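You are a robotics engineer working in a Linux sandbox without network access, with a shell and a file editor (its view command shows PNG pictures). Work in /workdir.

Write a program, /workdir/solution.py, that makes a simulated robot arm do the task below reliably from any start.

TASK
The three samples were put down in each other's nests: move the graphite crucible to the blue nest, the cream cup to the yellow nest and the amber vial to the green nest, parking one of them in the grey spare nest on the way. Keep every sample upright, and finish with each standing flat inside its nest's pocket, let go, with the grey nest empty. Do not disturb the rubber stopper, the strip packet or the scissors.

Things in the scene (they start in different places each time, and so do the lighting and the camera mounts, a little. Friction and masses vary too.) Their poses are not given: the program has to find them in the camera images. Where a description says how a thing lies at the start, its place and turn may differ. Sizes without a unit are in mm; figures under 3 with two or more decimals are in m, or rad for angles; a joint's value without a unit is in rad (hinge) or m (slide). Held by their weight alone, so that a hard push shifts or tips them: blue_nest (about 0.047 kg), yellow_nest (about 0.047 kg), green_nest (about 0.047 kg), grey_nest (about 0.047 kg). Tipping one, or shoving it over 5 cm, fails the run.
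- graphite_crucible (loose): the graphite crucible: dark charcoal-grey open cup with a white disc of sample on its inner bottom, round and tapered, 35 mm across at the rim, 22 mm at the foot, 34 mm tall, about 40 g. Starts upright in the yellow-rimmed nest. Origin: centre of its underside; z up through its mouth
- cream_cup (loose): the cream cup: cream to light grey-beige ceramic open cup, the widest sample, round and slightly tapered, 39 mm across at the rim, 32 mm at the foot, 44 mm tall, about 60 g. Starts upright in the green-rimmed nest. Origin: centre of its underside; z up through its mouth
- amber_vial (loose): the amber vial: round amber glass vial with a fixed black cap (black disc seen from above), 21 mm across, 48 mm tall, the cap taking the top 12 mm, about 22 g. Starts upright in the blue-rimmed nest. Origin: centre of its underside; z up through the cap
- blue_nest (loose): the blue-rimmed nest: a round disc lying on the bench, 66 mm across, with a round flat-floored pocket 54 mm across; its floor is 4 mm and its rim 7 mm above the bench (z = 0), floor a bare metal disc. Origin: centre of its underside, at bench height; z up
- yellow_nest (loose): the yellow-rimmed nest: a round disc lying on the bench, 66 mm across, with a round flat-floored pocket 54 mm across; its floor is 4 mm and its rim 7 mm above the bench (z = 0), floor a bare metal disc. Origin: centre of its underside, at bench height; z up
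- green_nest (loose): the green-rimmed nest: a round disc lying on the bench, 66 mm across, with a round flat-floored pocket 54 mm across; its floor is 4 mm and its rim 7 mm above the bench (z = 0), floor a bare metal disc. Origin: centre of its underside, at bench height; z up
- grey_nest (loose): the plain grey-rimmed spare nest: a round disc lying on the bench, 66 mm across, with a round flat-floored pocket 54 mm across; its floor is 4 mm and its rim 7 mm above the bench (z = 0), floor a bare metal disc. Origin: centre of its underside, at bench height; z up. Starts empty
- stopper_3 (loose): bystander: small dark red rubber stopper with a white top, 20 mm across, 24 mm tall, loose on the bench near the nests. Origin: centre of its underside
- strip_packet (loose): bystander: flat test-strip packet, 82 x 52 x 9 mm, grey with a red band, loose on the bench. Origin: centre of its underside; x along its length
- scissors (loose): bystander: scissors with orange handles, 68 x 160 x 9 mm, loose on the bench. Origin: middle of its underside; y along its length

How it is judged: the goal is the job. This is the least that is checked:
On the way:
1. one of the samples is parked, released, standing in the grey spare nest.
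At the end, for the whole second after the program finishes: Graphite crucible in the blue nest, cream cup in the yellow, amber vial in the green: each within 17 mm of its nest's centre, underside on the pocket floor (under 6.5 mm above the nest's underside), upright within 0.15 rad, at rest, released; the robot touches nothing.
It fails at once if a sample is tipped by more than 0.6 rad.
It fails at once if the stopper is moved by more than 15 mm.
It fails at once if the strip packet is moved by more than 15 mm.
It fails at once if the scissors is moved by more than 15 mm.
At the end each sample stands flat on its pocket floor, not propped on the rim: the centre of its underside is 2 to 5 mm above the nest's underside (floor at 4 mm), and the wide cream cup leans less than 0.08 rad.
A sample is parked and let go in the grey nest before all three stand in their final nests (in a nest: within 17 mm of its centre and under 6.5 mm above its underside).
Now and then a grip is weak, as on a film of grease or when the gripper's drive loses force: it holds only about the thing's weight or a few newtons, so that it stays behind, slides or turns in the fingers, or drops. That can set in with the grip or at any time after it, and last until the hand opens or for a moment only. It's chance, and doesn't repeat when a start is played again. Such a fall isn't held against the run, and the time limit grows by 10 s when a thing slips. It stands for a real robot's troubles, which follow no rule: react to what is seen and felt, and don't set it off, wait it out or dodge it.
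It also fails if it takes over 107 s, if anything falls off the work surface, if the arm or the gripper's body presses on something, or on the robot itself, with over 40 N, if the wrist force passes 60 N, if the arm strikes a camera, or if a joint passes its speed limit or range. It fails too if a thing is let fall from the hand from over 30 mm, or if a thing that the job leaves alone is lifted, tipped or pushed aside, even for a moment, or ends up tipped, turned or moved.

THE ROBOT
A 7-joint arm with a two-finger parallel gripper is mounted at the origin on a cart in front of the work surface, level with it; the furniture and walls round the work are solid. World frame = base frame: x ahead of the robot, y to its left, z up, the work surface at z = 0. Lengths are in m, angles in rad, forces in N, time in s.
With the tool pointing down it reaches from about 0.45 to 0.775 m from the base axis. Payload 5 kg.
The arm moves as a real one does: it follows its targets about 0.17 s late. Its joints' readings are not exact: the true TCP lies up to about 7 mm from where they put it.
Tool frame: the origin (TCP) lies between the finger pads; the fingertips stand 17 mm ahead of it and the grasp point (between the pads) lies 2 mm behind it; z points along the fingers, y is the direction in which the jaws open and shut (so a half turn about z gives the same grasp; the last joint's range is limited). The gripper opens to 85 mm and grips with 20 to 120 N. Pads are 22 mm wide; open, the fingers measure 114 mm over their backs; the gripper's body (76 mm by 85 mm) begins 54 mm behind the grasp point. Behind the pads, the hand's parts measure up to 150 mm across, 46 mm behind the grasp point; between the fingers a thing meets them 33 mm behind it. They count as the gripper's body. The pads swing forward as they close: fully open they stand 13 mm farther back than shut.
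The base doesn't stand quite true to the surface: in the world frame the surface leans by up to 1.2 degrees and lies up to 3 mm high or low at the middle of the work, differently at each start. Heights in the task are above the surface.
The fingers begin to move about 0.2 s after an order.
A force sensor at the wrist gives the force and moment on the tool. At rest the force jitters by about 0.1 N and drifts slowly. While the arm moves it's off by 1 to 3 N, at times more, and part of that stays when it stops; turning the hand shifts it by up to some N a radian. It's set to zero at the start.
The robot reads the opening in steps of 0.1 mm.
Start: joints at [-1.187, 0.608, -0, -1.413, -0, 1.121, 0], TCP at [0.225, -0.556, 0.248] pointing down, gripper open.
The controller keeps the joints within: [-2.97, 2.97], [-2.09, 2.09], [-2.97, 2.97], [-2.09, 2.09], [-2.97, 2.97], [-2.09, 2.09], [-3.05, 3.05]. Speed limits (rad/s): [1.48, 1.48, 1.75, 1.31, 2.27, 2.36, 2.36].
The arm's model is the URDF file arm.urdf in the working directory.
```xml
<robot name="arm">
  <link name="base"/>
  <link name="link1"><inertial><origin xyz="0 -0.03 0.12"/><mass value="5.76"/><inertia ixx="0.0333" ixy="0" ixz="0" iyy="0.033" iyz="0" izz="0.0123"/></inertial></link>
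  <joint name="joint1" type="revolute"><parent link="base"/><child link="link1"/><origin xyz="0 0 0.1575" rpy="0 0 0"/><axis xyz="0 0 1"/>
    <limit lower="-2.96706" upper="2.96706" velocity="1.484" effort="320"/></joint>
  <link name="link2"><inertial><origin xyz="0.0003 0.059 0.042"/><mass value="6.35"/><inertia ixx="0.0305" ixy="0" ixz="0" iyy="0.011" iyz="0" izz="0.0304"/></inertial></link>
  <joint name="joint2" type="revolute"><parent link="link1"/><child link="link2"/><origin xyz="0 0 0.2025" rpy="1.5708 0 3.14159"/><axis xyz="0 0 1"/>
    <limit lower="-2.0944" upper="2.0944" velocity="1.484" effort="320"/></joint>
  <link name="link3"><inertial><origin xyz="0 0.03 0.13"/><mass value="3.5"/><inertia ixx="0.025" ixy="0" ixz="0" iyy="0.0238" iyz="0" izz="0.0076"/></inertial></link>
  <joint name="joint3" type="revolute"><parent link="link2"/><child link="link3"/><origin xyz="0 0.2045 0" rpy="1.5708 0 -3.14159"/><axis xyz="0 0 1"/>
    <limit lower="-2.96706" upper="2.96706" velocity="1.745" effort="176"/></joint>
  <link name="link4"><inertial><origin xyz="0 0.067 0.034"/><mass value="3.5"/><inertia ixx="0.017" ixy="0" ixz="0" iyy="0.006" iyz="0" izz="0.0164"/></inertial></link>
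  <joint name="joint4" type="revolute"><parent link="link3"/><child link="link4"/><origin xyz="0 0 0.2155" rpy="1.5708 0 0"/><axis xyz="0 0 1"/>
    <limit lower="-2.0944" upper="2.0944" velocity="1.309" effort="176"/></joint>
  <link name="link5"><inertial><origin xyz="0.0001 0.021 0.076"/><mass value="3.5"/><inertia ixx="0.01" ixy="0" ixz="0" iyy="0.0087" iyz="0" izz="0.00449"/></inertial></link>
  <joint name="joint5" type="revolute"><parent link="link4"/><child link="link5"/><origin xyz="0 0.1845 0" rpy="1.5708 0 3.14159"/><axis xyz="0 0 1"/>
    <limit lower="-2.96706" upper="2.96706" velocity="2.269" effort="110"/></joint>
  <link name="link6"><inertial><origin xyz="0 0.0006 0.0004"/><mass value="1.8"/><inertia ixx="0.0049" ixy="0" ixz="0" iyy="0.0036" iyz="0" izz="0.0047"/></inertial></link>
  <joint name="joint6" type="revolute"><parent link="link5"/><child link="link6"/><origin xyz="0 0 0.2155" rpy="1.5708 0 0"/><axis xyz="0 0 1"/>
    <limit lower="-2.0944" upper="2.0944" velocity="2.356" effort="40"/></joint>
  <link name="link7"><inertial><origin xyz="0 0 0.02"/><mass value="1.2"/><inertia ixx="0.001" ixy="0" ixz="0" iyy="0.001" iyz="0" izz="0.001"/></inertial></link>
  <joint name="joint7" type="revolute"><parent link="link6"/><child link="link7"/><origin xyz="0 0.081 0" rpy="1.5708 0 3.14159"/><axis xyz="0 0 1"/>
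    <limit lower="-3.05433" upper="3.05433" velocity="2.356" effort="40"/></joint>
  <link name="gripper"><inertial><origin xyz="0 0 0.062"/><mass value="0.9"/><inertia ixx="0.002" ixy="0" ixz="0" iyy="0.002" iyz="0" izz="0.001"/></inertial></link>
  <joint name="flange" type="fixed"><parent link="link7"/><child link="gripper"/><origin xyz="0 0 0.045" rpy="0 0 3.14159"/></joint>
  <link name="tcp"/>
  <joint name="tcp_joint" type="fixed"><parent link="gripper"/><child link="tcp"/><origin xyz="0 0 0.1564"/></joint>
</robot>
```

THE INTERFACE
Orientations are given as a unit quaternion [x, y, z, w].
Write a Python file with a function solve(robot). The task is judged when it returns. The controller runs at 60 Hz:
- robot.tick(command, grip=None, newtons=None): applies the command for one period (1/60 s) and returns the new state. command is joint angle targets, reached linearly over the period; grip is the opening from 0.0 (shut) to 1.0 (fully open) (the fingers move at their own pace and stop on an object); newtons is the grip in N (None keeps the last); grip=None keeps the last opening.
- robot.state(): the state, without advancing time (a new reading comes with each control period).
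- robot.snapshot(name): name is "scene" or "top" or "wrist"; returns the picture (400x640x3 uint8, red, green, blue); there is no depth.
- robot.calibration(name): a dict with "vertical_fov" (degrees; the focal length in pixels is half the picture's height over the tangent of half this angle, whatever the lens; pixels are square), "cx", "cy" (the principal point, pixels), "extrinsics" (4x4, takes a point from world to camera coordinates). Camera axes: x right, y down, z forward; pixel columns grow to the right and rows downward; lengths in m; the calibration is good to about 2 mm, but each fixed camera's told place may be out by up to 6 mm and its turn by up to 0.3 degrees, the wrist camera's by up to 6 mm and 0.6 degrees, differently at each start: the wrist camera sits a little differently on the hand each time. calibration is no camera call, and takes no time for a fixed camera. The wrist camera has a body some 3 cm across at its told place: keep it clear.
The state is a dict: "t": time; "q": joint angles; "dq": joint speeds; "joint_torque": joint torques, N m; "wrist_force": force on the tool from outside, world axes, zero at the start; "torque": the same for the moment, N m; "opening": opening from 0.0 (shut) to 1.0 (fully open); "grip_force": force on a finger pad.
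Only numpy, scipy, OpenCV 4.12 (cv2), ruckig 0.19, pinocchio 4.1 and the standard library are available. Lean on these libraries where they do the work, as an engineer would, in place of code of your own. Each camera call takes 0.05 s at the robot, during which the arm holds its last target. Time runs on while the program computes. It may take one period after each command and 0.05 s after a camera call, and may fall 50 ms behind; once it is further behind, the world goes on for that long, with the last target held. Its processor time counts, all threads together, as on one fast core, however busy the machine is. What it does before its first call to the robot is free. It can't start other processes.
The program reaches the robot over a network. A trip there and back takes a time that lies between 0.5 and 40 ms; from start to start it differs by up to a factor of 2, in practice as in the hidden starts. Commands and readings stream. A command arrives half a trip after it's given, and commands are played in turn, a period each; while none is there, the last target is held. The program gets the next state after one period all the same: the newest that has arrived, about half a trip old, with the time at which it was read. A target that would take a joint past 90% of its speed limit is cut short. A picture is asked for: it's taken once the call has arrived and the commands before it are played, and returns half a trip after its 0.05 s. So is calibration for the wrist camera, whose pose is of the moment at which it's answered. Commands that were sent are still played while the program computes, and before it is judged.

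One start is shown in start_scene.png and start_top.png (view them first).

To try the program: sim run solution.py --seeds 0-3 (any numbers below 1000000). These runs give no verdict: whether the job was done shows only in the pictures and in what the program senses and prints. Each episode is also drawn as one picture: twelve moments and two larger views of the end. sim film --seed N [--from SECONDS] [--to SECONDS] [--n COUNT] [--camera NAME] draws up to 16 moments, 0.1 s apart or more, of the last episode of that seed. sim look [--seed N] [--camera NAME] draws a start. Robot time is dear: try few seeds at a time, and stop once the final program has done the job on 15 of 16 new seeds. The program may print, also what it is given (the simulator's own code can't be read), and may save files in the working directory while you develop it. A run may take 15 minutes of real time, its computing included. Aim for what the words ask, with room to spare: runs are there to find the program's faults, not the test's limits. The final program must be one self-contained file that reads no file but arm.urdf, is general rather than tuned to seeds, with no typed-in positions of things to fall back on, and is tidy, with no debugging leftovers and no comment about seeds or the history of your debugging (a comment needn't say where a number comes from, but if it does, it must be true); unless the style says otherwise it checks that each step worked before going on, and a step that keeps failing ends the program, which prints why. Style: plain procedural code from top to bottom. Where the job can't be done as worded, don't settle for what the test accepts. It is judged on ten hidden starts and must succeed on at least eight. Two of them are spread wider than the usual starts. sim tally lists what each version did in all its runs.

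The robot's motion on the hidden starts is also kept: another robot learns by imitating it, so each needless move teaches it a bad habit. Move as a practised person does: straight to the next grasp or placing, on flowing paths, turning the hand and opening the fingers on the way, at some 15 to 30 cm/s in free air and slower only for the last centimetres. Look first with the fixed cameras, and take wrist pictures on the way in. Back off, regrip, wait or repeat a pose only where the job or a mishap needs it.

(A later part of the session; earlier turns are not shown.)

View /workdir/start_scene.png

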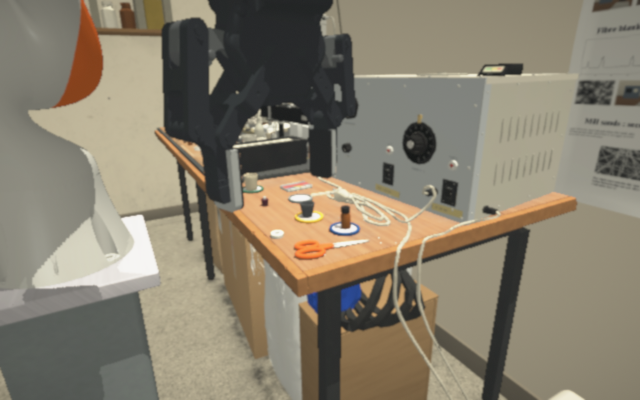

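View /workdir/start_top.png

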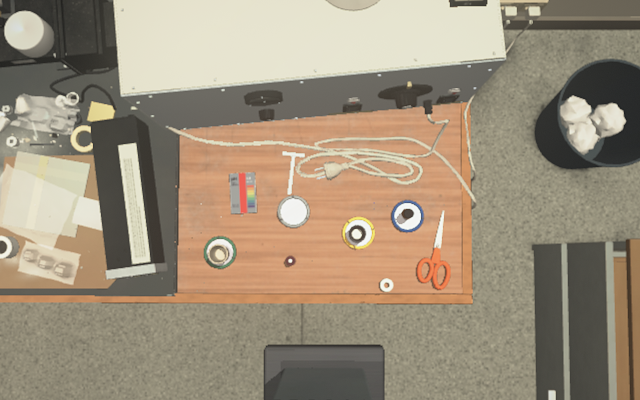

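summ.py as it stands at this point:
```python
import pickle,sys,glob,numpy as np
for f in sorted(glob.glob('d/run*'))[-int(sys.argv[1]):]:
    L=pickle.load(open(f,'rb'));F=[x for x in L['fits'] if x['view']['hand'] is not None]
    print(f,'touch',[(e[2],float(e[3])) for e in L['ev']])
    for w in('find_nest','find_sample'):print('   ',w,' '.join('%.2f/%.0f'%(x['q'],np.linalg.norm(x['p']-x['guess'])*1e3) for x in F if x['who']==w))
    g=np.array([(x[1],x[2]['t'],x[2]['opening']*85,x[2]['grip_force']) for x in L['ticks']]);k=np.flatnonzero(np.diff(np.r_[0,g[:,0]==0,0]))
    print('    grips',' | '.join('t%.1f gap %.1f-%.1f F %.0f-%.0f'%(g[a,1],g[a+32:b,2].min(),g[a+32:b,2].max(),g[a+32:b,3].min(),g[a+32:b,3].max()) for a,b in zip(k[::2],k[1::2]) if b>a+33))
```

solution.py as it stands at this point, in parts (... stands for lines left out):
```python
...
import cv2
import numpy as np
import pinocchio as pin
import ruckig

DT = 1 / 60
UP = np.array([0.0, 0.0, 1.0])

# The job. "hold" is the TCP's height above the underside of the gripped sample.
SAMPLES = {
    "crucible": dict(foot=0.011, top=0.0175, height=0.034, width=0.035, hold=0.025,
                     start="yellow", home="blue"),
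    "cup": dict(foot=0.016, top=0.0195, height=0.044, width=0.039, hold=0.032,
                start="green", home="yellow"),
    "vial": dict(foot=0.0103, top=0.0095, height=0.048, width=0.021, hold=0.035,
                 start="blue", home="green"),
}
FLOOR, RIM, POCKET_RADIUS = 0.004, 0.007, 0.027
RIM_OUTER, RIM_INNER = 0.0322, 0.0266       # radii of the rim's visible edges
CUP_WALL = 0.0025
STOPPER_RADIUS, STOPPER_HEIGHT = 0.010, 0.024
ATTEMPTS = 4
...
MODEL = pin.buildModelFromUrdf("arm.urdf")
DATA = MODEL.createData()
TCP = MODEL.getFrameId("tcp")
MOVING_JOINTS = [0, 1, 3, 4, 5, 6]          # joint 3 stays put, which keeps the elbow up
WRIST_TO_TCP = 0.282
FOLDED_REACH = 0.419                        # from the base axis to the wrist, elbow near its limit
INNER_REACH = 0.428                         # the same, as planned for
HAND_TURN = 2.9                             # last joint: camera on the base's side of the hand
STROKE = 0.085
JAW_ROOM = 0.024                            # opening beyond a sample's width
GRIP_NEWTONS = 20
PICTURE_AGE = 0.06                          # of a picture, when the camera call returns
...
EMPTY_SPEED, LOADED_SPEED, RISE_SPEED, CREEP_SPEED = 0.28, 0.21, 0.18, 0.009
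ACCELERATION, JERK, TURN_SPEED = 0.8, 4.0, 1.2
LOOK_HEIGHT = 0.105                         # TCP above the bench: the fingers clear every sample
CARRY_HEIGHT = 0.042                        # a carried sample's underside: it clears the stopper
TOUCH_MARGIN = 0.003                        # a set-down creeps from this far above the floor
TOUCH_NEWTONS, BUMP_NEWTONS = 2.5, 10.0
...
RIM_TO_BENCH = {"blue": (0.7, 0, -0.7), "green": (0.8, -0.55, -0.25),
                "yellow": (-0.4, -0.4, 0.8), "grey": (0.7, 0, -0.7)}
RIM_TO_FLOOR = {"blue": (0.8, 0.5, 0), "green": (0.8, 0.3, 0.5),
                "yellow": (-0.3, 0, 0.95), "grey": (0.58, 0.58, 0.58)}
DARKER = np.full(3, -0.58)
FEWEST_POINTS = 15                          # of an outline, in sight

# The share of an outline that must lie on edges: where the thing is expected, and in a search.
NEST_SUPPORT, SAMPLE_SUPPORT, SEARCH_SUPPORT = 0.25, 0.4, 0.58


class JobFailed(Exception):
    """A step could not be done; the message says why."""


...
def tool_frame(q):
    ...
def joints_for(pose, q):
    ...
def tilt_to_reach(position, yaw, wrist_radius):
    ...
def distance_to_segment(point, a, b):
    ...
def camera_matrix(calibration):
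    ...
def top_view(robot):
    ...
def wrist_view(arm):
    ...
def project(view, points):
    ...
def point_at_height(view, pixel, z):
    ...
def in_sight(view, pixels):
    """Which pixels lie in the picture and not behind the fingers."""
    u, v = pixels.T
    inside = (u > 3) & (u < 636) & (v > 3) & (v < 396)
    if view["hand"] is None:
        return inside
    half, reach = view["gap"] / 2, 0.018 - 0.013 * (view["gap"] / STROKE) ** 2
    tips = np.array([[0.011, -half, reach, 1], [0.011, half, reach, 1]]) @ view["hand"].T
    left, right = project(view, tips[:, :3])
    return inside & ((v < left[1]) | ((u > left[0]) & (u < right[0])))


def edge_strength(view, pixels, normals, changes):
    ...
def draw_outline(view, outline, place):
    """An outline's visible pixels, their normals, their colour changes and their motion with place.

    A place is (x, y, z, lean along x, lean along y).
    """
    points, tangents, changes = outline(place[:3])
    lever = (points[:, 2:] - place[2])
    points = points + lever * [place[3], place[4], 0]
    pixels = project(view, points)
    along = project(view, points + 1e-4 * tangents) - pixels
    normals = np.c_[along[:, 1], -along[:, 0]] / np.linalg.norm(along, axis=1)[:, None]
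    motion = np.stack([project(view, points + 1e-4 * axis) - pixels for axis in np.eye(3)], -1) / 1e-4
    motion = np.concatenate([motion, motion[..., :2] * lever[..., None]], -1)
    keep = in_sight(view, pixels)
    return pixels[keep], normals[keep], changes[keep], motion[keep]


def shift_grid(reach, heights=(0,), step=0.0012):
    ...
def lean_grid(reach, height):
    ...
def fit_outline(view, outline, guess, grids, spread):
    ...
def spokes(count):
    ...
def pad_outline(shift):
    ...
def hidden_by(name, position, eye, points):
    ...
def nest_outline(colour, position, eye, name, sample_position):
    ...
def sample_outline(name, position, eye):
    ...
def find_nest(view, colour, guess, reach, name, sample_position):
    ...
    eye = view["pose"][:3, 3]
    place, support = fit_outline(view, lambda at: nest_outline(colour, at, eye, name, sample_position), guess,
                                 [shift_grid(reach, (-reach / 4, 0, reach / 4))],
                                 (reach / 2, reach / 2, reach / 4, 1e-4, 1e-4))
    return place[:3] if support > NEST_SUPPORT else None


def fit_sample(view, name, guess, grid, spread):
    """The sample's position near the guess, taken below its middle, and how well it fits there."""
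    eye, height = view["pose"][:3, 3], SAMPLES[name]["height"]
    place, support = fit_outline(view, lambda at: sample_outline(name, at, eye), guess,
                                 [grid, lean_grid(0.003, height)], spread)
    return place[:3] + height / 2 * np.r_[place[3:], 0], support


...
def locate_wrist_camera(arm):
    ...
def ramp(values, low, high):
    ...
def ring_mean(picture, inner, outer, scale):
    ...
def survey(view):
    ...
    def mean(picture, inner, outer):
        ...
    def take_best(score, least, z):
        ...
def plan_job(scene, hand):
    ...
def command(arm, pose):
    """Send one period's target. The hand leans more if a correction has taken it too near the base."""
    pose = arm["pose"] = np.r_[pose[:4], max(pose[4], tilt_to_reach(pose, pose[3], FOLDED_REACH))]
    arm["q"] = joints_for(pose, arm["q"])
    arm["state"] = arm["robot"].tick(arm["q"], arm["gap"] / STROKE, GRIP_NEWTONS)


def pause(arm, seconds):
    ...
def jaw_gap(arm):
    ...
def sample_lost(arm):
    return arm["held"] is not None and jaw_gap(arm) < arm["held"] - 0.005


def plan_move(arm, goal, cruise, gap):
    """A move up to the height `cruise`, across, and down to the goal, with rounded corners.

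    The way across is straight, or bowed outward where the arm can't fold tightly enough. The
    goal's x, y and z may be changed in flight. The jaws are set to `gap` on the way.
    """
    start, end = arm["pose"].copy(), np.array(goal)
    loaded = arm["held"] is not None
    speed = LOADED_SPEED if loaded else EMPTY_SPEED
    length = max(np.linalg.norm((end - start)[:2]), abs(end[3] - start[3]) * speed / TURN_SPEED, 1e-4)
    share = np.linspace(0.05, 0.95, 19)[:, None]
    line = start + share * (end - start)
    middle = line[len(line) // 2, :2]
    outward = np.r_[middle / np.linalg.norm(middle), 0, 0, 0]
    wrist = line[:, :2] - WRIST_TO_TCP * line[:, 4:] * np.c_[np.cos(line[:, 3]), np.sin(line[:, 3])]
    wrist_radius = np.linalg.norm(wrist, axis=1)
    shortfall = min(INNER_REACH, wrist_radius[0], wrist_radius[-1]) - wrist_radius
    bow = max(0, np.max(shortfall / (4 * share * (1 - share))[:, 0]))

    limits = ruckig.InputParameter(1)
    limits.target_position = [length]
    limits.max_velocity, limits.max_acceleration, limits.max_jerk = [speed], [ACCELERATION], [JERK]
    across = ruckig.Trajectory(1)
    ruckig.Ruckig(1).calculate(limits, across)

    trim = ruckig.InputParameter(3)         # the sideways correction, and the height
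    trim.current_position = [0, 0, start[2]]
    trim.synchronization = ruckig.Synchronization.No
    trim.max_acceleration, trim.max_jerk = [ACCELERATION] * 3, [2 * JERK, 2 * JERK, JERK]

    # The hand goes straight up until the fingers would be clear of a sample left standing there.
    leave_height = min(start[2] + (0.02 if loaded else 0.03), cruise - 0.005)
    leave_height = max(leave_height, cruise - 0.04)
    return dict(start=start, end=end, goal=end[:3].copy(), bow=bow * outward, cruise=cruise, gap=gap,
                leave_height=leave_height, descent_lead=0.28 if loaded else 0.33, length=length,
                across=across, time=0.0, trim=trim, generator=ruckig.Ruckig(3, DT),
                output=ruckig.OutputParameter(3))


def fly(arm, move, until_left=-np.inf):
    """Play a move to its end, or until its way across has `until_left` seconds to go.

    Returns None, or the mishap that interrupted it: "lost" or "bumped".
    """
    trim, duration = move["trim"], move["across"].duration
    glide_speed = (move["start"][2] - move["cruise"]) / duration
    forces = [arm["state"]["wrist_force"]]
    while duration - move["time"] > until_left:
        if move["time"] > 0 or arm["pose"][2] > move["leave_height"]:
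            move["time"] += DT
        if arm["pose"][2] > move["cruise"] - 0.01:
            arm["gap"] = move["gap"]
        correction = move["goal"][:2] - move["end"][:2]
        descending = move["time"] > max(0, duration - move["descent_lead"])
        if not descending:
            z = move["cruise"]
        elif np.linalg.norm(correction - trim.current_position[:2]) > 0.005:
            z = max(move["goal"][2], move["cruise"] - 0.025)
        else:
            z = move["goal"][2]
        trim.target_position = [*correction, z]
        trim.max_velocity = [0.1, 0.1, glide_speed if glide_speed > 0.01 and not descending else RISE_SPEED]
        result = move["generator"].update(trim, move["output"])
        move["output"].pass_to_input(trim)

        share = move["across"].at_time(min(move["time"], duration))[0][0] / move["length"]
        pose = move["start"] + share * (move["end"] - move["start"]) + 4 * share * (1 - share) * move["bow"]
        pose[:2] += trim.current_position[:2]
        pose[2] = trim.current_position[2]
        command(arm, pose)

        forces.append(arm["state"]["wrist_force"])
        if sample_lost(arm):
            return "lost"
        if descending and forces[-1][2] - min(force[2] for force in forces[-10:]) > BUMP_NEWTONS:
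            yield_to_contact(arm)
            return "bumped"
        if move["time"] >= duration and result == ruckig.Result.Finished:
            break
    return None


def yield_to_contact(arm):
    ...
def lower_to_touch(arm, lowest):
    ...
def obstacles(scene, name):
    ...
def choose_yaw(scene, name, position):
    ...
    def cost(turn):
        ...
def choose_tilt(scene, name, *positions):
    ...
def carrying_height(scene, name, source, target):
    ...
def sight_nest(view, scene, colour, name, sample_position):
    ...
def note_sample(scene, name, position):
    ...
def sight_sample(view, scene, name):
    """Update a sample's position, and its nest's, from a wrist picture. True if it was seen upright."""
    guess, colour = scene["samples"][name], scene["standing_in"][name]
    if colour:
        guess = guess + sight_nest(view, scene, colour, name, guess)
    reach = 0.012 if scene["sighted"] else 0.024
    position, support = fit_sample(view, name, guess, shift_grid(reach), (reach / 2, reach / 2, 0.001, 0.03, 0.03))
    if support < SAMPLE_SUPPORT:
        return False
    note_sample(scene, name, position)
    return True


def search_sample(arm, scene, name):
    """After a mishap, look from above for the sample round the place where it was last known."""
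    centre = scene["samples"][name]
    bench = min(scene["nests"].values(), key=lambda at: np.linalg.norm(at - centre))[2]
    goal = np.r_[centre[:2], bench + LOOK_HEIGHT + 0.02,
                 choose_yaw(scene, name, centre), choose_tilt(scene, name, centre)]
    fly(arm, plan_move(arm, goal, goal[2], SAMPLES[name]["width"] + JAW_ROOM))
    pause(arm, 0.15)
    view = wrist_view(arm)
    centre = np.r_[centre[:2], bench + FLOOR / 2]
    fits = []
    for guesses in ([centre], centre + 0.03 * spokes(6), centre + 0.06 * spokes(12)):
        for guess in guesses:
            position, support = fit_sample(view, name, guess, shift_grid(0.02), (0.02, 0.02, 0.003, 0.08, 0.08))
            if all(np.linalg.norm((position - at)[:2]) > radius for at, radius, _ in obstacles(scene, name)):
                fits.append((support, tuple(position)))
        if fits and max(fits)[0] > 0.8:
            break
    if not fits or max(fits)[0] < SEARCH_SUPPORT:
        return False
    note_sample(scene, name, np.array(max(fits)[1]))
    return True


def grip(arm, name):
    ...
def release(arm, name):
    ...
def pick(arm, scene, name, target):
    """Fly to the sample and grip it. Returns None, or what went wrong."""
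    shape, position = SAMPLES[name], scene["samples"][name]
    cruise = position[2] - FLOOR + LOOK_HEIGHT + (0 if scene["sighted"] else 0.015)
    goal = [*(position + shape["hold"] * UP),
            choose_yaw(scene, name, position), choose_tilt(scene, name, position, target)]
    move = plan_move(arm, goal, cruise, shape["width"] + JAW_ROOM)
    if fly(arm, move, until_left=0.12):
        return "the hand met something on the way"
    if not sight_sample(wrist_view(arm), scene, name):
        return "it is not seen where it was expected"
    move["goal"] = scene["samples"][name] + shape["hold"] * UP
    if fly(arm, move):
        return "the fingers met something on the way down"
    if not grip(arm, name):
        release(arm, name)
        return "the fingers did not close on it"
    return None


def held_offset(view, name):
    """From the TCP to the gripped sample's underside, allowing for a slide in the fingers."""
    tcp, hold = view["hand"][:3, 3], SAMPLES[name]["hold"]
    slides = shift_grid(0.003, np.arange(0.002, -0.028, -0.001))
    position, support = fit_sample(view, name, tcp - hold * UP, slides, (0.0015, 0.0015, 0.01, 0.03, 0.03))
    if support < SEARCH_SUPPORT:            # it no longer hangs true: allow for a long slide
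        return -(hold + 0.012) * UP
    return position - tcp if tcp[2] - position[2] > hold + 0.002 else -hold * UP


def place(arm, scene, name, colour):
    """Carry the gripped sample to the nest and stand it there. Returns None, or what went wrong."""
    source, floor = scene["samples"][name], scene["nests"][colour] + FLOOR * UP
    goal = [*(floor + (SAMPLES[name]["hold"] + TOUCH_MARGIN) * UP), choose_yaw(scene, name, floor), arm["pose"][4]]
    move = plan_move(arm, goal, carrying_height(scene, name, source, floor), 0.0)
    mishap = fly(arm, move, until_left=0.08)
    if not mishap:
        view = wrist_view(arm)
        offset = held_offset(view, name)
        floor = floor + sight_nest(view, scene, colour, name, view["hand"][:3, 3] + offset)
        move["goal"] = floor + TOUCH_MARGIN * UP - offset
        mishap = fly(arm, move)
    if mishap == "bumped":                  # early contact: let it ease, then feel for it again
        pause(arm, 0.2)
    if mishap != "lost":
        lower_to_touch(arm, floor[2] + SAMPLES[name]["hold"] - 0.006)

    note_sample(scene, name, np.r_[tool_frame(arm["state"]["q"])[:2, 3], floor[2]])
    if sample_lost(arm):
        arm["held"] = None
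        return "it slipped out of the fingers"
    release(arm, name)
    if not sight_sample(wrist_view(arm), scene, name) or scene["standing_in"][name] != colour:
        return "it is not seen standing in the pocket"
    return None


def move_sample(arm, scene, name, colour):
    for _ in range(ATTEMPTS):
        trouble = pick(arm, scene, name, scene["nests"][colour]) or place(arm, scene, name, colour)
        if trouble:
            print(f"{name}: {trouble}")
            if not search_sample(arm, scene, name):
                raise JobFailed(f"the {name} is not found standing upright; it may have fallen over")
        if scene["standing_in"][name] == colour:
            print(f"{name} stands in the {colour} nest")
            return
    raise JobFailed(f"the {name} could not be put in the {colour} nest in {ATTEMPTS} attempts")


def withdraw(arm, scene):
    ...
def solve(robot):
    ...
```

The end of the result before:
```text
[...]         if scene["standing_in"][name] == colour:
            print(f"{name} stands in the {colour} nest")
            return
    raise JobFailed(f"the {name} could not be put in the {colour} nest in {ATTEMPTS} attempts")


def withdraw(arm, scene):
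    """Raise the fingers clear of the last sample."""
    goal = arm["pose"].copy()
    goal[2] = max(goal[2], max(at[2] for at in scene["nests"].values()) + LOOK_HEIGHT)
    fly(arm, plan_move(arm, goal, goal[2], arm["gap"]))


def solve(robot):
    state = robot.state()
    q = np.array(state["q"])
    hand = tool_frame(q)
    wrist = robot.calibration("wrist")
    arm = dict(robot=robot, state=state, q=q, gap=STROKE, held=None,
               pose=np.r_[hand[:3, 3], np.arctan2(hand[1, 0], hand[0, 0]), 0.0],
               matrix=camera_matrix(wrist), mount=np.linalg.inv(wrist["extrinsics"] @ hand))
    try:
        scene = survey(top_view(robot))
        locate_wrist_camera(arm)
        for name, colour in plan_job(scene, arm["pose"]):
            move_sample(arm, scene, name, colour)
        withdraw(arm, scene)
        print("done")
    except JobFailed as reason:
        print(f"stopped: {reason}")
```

```bash
cd /workdir; python - <<'E'
s=open('solution.py').read()
def sub(a,b):
    global s
    assert a in s,a
    s=s.replace(a,b)
sub('''def fly(arm''','''def retarget(move, goal):
    """Change a move's goal in flight. A descent that must now stop short may brake harder."""
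    change = goal - move["goal"]
    if change[2] > 0.003 or np.linalg.norm(change[:2]) > 0.01:
        move["trim"].max_jerk = [2 * JERK, 2 * JERK, 6 * JERK]
    move["goal"] = goal


def fly(arm''')
sub('''can't fold tightly enough. The
    goal's x, y and z may be changed in flight. The jaws are set to `gap` on the way.''','''can't fold tightly enough. The
    jaws are set to `gap` on the way.''')
sub('''move["goal"] = scene["samples"][name] + shape["hold"] * UP''','''retarget(move, scene["samples"][name] + shape["hold"] * UP)''')
sub('''move["goal"] = floor + TOUCH_MARGIN * UP - offset''','''retarget(move, floor + TOUCH_MARGIN * UP - offset)''')
sub("def place(arm","def deliver(arm");sub("or place(arm","or deliver(arm")
sub("lever = (points[:, 2:] - place[2])","lever = points[:, 2:] - place[2]")
sub('''    arm["state"] = arm["robot"].tick(arm["q"], arm["gap"] / STROKE, GRIP_NEWTONS)''','''    target = np.clip(arm["q"], MODEL.lowerPositionLimit + 0.012, MODEL.upperPositionLimit - 0.012)
    arm["state"] = arm["robot"].tick(target, arm["gap"] / STROKE, GRIP_NEWTONS)''')
sub('''# The job. "hold" is the TCP's height above the underside of the gripped sample.''','''# The job. "foot" and "top" are radii; "hold" is the TCP's height above the gripped sample's underside.''')
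sub("    half, reach = view[\"gap\"] / 2, 0.018 - 0.013 * (view[\"gap\"] / STROKE) ** 2\n","    half = view[\"gap\"] / 2\n    reach = 0.018 - 0.013 * (view[\"gap\"] / STROKE) ** 2     # the pads swing back as they open\n")
open('solution.py','w').write(s)
E
cat > fault.py <<'E'

_rt = retarget
_C = dict(pick=0, put=0)
def retarget(move, goal):
    k = 'put' if move['gap'] == 0 else 'pick'; _C[k] += 1
    if k == 'pick' and _C[k] in (3, 5): goal = goal + [0, 0, .012]
    _rt(move, goal)
_del = deliver
_n = [0]
def deliver(arm, scene, name, colour):
    _n[0] += 1
    if _n[0] not in (1, 4): return _del(arm, scene, name, colour)
    true = scene['nests'][colour]; d = .019 if _n[0] == 1 else .058
    u = scene['samples'][name] - true; u[2] = 0; u /= np.linalg.norm(u)
    global sight_nest, release
    sn, rl = sight_nest, release
    def rel(a, n):
        global sight_nest, release
        scene['nests'][colour] = true; sight_nest, release = sn, rl
        note_sample(scene, name, scene['samples'][name]); rl(a, n)
    scene['nests'][colour] = true + d * u; sight_nest = lambda *a: np.zeros(3); release = rel
    return _del(arm, scene, name, colour)
E
cat solution.py hook.py fault.py > devfault.py; sim run devfault.py --seeds 20-22 | grep -v drawn; python summ.py 3
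```

```text
seed 20: ran (37.84 s, 0.14 s of it while the program computed)
  peaks (forces smoothed over 0.04 s; joint_speed as a share of its limit): {'wrist_N': 21.45, 'joint_speed': 0.57}
  printed:
    crucible: it is not seen standing in the pocket
    crucible stands in the grey nest
    cup stands in the yellow nest
    vial: it is not seen standing in the pocket
    vial stands in the green nest
    crucible stands in the blue nest
    done
    d/run_1799219930333.pkl
seed 21: ran (10.2 s, 0.29 s of it while the program computed)
  peaks (forces smoothed over 0.04 s; joint_speed as a share of its limit): {'wrist_N': 16.63, 'joint_speed': 0.51}
  printed:
    cup: it is not seen standing in the pocket
    stopped: the cup is not found standing upright; it may have fallen over
    d/run_1799219848633.pkl
seed 22: ran (8.92 s, 0.18 s of it while the program computed)
  peaks (forces smoothed over 0.04 s; joint_speed as a share of its limit): {'wrist_N': 7.8, 'joint_speed': 0.61}
  printed:
    cup: it is not seen standing in the pocket
    stopped: the cup is not found standing upright; it may have fallen over
    d/run_1799219850338.pkl
3 run
d/run_1799219848633.pkl touch [(True, -1.7)]
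    find_nest 0.96/12
    find_sample 0.72/4 0.71/1 0.38/5 0.57/2 0.21/15 0.26/21 0.22/14 0.39/14 0.34/8 0.40/17 0.37/16 0.24/6 0.23/20 0.18/18 0.48/14 0.24/17 0.26/21 0.17/6 0.15/20 0.23/18 0.21/8 0.25/20
    grips t4.2 gap 37.0-37.1 F 19-21
d/run_1799219850338.pkl touch [(True, -0.4)]
    find_nest 0.95/7
    find_sample 0.73/5 0.66/2 0.45/6 0.52/3 0.38/16 0.33/21 0.33/10 0.36/10 0.45/9 0.25/13 0.27/21 0.24/14 0.45/18 0.34/9 0.24/18 0.21/18 0.19/18 0.27/20 0.21/21 0.24/13 0.54/11 0.29/6
    grips t3.5 gap 37.1-37.5 F 10-20
d/run_1799219930333.pkl touch [(True, 5.0), (True, 2.1), (True, 3.7), (True, 5.9), (True, 0.8), (True, 2.3)]
    find_nest 0.79/12 0.91/4 0.90/1 0.98/3 1.00/0 0.97/0 0.81/6 0.99/1 1.00/0 0.99/0 0.87/1 0.85/1
    find_sample 0.65/5 0.72/4 0.43/2 0.78/1 0.20/8 0.48/11 0.44/20 0.19/13 0.26/17 0.22/17 0.23/15 0.17/18 0.20/17 0.22/20 0.31/12 0.30/14 0.25/3 0.28/16 0.33/11 0.10/21 0.28/17 0.00/0 0.74/0 0.66/2 0.69/2 0.84/3 0.74/12 0.81/1 0.96/3 0.92/1 0.98/1 0.94/1 0.94/0 0.95/12 0.98/1 0.76/0 0.97/2 0.93/1
    grips t3.9 gap 32.6-33.7 F 4-23 | t9.6 gap 32.6-32.8 F 19-20 | t14.3 gap 36.8-37.0 F 19-21 | t20.2 gap 19.4-19.4 F 21-22 | t26.1 gap 17.5-17.6 F 21-23 | t30.9 gap 32.8-32.8 F 19-20
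```

```bash
cd /workdir; python -c "
import pickle,glob,cv2,numpy as np
o=[]
for f in sorted(glob.glob('d/run*'))[-3:]:
    L=pickle.load(open(f,'rb'));ts=sorted({y['t'] for y in L['fits']})[2:5]
    for t in ts:
      b=max([y for y in L['fits'] if y['t']==t and 'sample' in y['who']],key=lambda y:y['q']);print(f,t,b['q'],b['lean'],b['p'])
      im=cv2.resize(b['view']['image'][...,::-1],None,fx=2,fy=2)
      for u in b['px']:cv2.circle(im,tuple(np.round(u*2).astype(int).tolist()),1,(255,0,255),-1)
      o.append(im[220:720,440:940])
cv2.imwrite('m.png',np.vstack([np.hstack(o[i:i+3]) for i in (0,3,6)]))"
```

View /workdir/m.png

```text
d/run_1799219848633.pkl 6.4083 0.7142857142857143 [ 0.00256489 -0.01369186] [ 0.52925428 -0.06726893  0.06999722]
d/run_1799219848633.pkl 7.55 0.3829787234042553 [ 0.00689666 -0.03032966] [ 0.53439045 -0.08303109  0.00501611]
d/run_1799219848633.pkl 8.6583 0.574468085106383 [ 0.03392684 -0.07387179] [ 0.5327045  -0.0806412   0.00387186]
d/run_1799219850338.pkl 5.2 0.6619718309859155 [ 1.00982735e-05 -5.77885740e-03] [ 0.61228741 -0.12895285  0.04003126]
d/run_1799219850338.pkl 6.3 0.44680851063829785 [ 0.01241453 -0.03454999] [ 0.62549761 -0.13977452  0.00295896]
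d/run_1799219850338.pkl 7.4333 0.5384615384615384 [-0.0330625  -0.03529121] [ 0.66480106 -0.1979496   0.00072733]
d/run_1799219930333.pkl 5.7833 0.717948717948718 [-0.01268465 -0.01523042] [0.42762851 0.10564719 0.03933326]
d/run_1799219930333.pkl 7.3 0.42592592592592593 [-0.03346079  0.00519951] [0.41545276 0.11112823 0.00606244]
d/run_1799219930333.pkl 8.4667 0.7777777777777778 [-0.05374945  0.03265737] [0.41608675 0.1115144  0.00352326]
```

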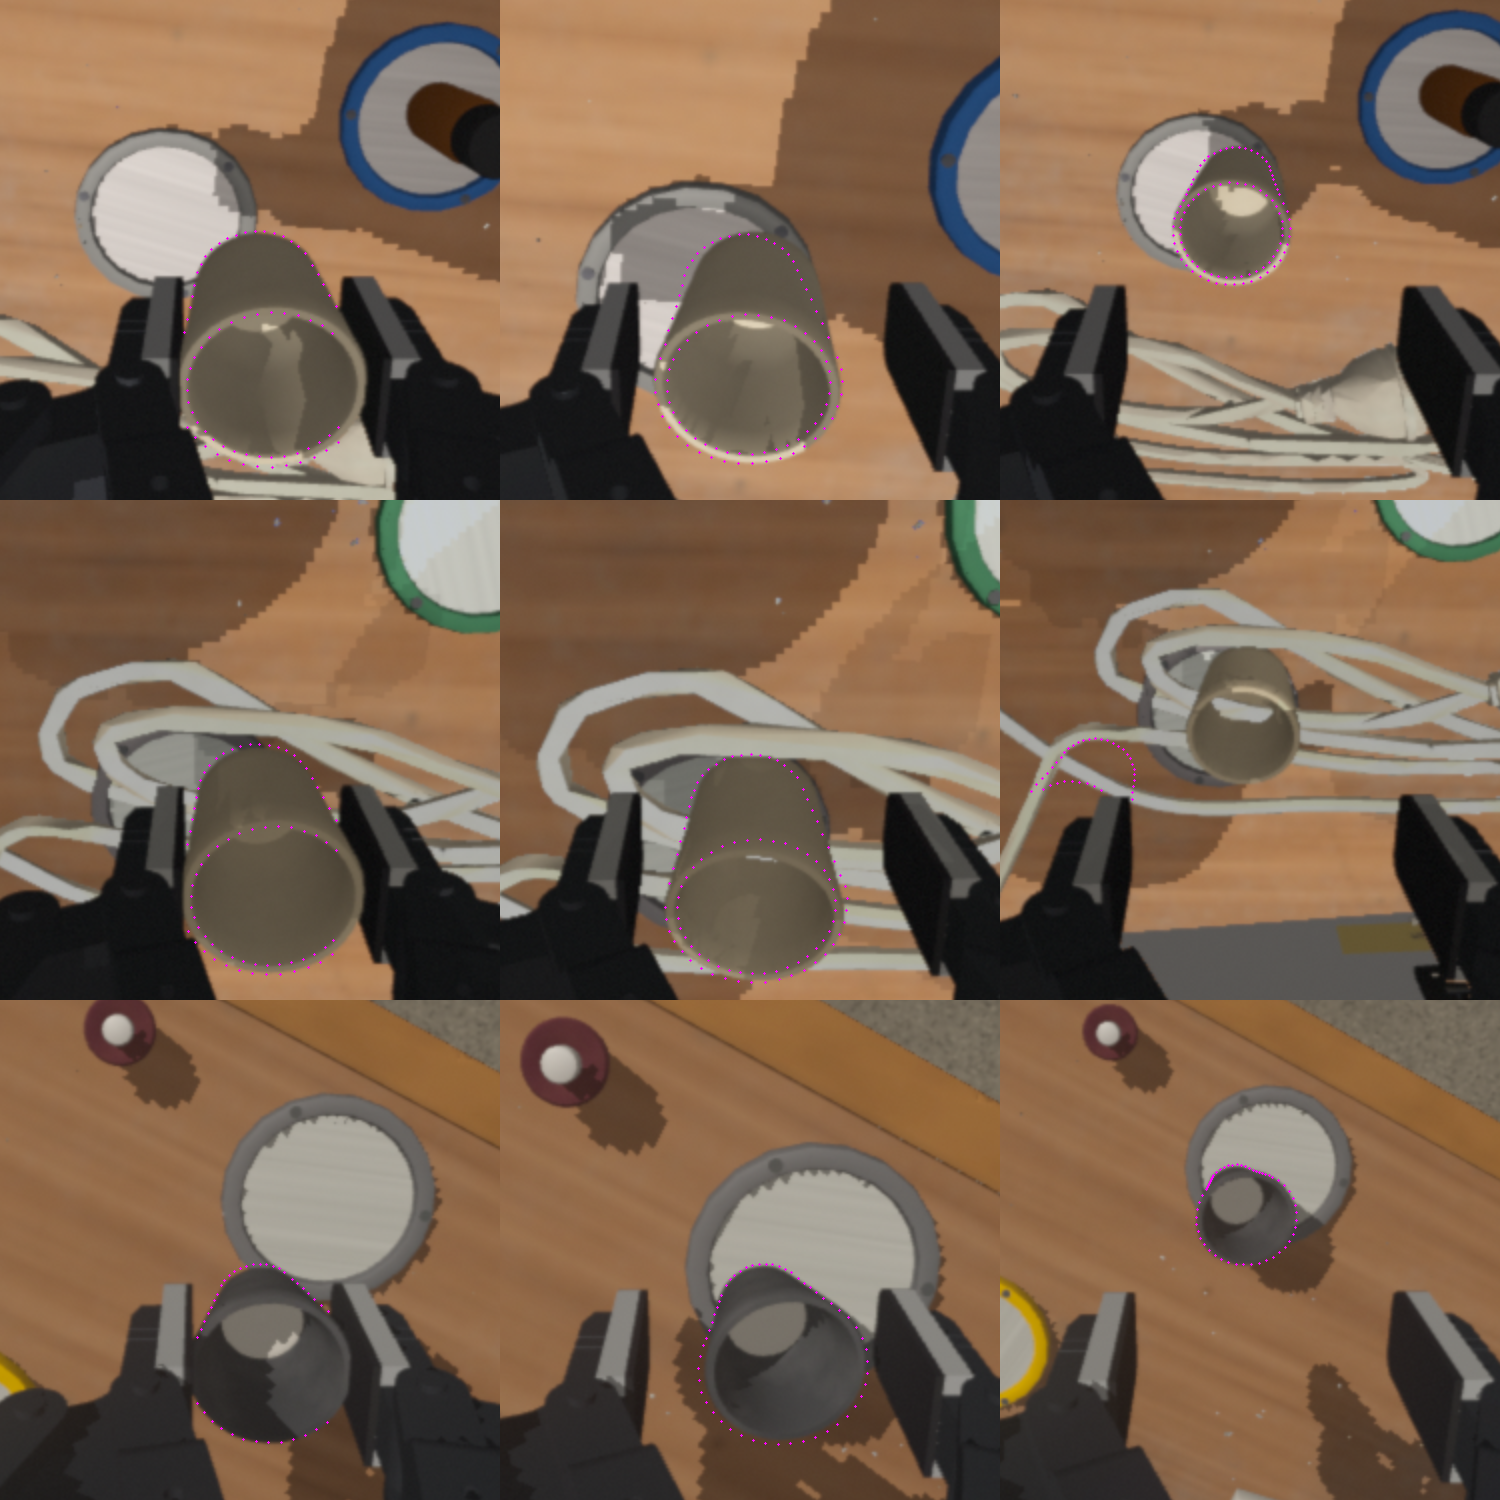

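```bash
cd /workdir; python - <<'E'
s=open('solution.py').read()
def sub(a,b):
    global s
    assert a in s,a
    s=s.replace(a,b)
def rep(a,b,new):
    global s
    i=s.index(a);j=s.index(b,i) if b else len(s);s=s[:i]+new+s[j:]
rep("def fit_sample","    return place[:3] + height",'''def fit_sample(view, name, guess, grid, spread, propped=False):
    """The sample's position near the guess, taken below its middle, and how well it fits there.

    A sample that may be propped on a nest's rim is allowed more lean.
    """
    eye, height = view["pose"][:3, 3], SAMPLES[name]["height"]
    grids = [grid] + [lean_grid(reach, height) for reach in ((0.006, 0.003) if propped else (0.003,))]
    lean = 0.15 if propped else 0.03
    place, support = fit_outline(view, lambda at: sample_outline(name, at, eye), guess, grids,
                                 (*spread, lean, lean))
''')
sub("shift_grid(reach), (reach / 2, reach / 2, 0.001, 0.03, 0.03))","shift_grid(reach), (reach / 2, reach / 2, 0.001),\n                                   propped=colour is None)")
sub("(0.02, 0.02, 0.003, 0.08, 0.08))\n","(0.02, 0.02, 0.003), propped=True)\n            top_in_sight = in_sight(view, project(view, position[None] + SAMPLES[name][\"height\"] * UP))[0]\n")
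sub('''            if all(np.linalg.norm((position - at)[:2]) > radius for at, radius, _ in obstacles(scene, name)):
''','''            if top_in_sight and all(np.linalg.norm((position - at)[:2]) > radius
                                    for at, radius, _ in obstacles(scene, name)):
''')
sub("(0.0015, 0.0015, 0.01, 0.03, 0.03)","(0.0015, 0.0015, 0.01)")
sub("0.25, 0.4, 0.58","0.25, 0.4, 0.55")
open('solution.py','w').write(s)
E
python - <<'E'
import solution as S,pickle,glob,numpy as np
S.fly=lambda*a:None;S.plan_move=lambda*a:None;S.pause=lambda*a:None
fs=S.fit_sample
for f in sorted(glob.glob('d/run*')):
    L=pickle.load(open(f,'rb'))
    for t in sorted({y['t'] for y in L['fits']}):
        F=[y for y in L['fits'] if y['t']==t and 'sample' in y['who']]
        if F and F[0]['view']['hand'] is not None and abs(F[0]['view']['hand'][2,3]-F[0]['guess'][2]-.123)<.003 and np.linalg.norm(F[0]['view']['hand'][:2,3]-F[0]['guess'][:2])<.003:
            x=F[0];name=x['var'][-1];Q=[]
            def g(*a,**k):
                r=fs(*a,**k);Q.append(round(float(r[1]),2));return r
            S.fit_sample=g;S.wrist_view=lambda a:x['view']
            sc=dict(nests={'a':x['guess']-[0,0,.002]},samples={name:x['guess']},stopper=np.array([0,0,0.]),standing_in={})
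            print(f,t,name,S.search_sample(None,sc,name),((sc['samples'][name]-x['guess'])*1e3).round(),Q[0],sorted(Q)[-3:])
E
cat solution.py hook.py fault.py > devfault.py; sim run devfault.py --seeds 21-22 | grep -v drawn; python summ.py 2
```

```text
d/run_1799219150818.pkl 10.1167 vial True [ 0. -4. -0.] 1.0 [1.0]
d/run_1799219180971.pkl 13.45 vial True [-1.  0.  1.] 0.98 [0.98]
d/run_1799219180971.pkl 13.5167 vial True [ 0. -0.  0.] 1.0 [1.0]
d/run_1799219180971.pkl 31.6917 cup True [ 5.  3. -1.] 0.65 [0.65, 0.65, 0.69]
d/run_1799219262129.pkl 22.2583 cup True [1. 0. 1.] 0.7 [0.57, 0.64, 0.7]
d/run_1799219262129.pkl 22.35 cup True [-0.  0.  1.] 0.65 [0.46, 0.47, 0.65]
d/run_1799219489173.pkl 6.275 crucible False [0. 0. 0.] 0.48 [0.48, 0.48, 0.5]
d/run_1799219493177.pkl 6.3667 cup False [0. 0. 0.] 0.34 [0.49, 0.51, 0.62]
d/run_1799219496176.pkl 6.1083 crucible False [0. 0. 0.] 0.5 [0.52, 0.64, 0.73]
d/run_1799219496176.pkl 7.8167 crucible True [ 79. -37.   0.] 0.46 [0.46, 0.46, 0.63]
d/run_1799219497254.pkl 6.4083 crucible True [10. 58.  0.] 0.52 [0.58, 0.64, 0.72]
d/run_1799219497254.pkl 8.0167 crucible False [0. 0. 0.] 0.39 [0.41, 0.42, 0.45]
d/run_1799219848633.pkl 8.6583 cup True [ 9. -3.  1.] 0.59 [0.43, 0.59, 0.62]
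d/run_1799219850338.pkl 7.4333 cup False [0. 0. 0.] 0.48 [0.45, 0.45, 0.48]
d/run_1799219930333.pkl 8.4667 crucible True [ 0.  1. -0.] 0.78 [0.46, 0.48, 0.78]
d/run_1799219930333.pkl 8.6917 crucible True [ 0. -0. -0.] 0.72 [0.46, 0.5, 0.72]
d/run_1799219930333.pkl 25.2333 vial True [1. 0. 0.] 0.94 [0.94]
d/run_1799219930333.pkl 25.4167 vial True [-0.  0.  0.] 0.94 [0.94]
seed 21: ran (37.98 s, 0.33 s of it while the program computed)
  peaks (forces smoothed over 0.04 s; joint_speed as a share of its limit): {'wrist_N': 16.63, 'joint_speed': 0.51}
  printed:
    cup: it is not seen standing in the pocket
    cup stands in the grey nest
    vial stands in the green nest
    crucible: it is not seen standing in the pocket
    crucible stands in the blue nest
    cup stands in the yellow nest
    done
    d/run_1799220090439.pkl
seed 22: ran (8.93 s, 0.23 s of it while the program computed)
  peaks (forces smoothed over 0.04 s; joint_speed as a share of its limit): {'wrist_N': 9.66, 'joint_speed': 0.61}
  printed:
    cup: it is not seen standing in the pocket
    stopped: the cup is not found standing upright; it may have fallen over
    d/run_1799220006608.pkl
2 run
d/run_1799220006608.pkl touch [(True, -0.6)]
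    find_nest 0.95/7
    find_sample 0.73/5 0.61/2 0.54/6 0.51/3 0.38/16 0.35/25 0.33/13 0.33/19 0.41/10 0.35/23 0.32/22 0.31/14 0.44/24 0.35/8 0.36/25 0.23/19 0.26/19 0.41/28 0.26/20 0.28/10 0.45/9 0.36/12
    grips t3.5 gap 37.1-37.2 F 19-21
d/run_1799220090439.pkl touch [(True, -1.7), (True, 16.4), (True, 2.4), (True, 5.9), (True, 2.9), (True, 4.1)]
    find_nest 0.96/12 0.93/6 0.90/1 0.99/5 1.00/1 1.00/1 0.96/1 1.00/0 1.00/0 0.98/2 1.00/1 0.97/1
    find_sample 0.72/4 0.71/1 0.50/3 0.61/10 0.43/19 0.26/25 0.28/7 0.28/14 0.37/8 0.33/22 0.33/21 0.32/19 0.27/21 0.26/23 0.49/18 0.27/17 0.22/19 0.12/10 0.30/21 0.28/22 0.34/5 0.39/19 0.63/6 0.32/3 0.81/8 0.98/2 0.95/12 1.00/0 0.83/4 0.97/2 0.76/0 0.96/4 0.98/1 0.84/13 0.89/2 0.78/0 0.73/1 0.78/1
    grips t4.2 gap 37.0-37.1 F 19-21 | t9.9 gap 37.6-37.6 F 20-20 | t15.6 gap 17.9-18.0 F 19-21 | t20.7 gap 32.6-32.6 F 19-20 | t26.7 gap 32.5-32.5 F 19-21 | t31.4 gap 37.1-37.1 F 19-21
```

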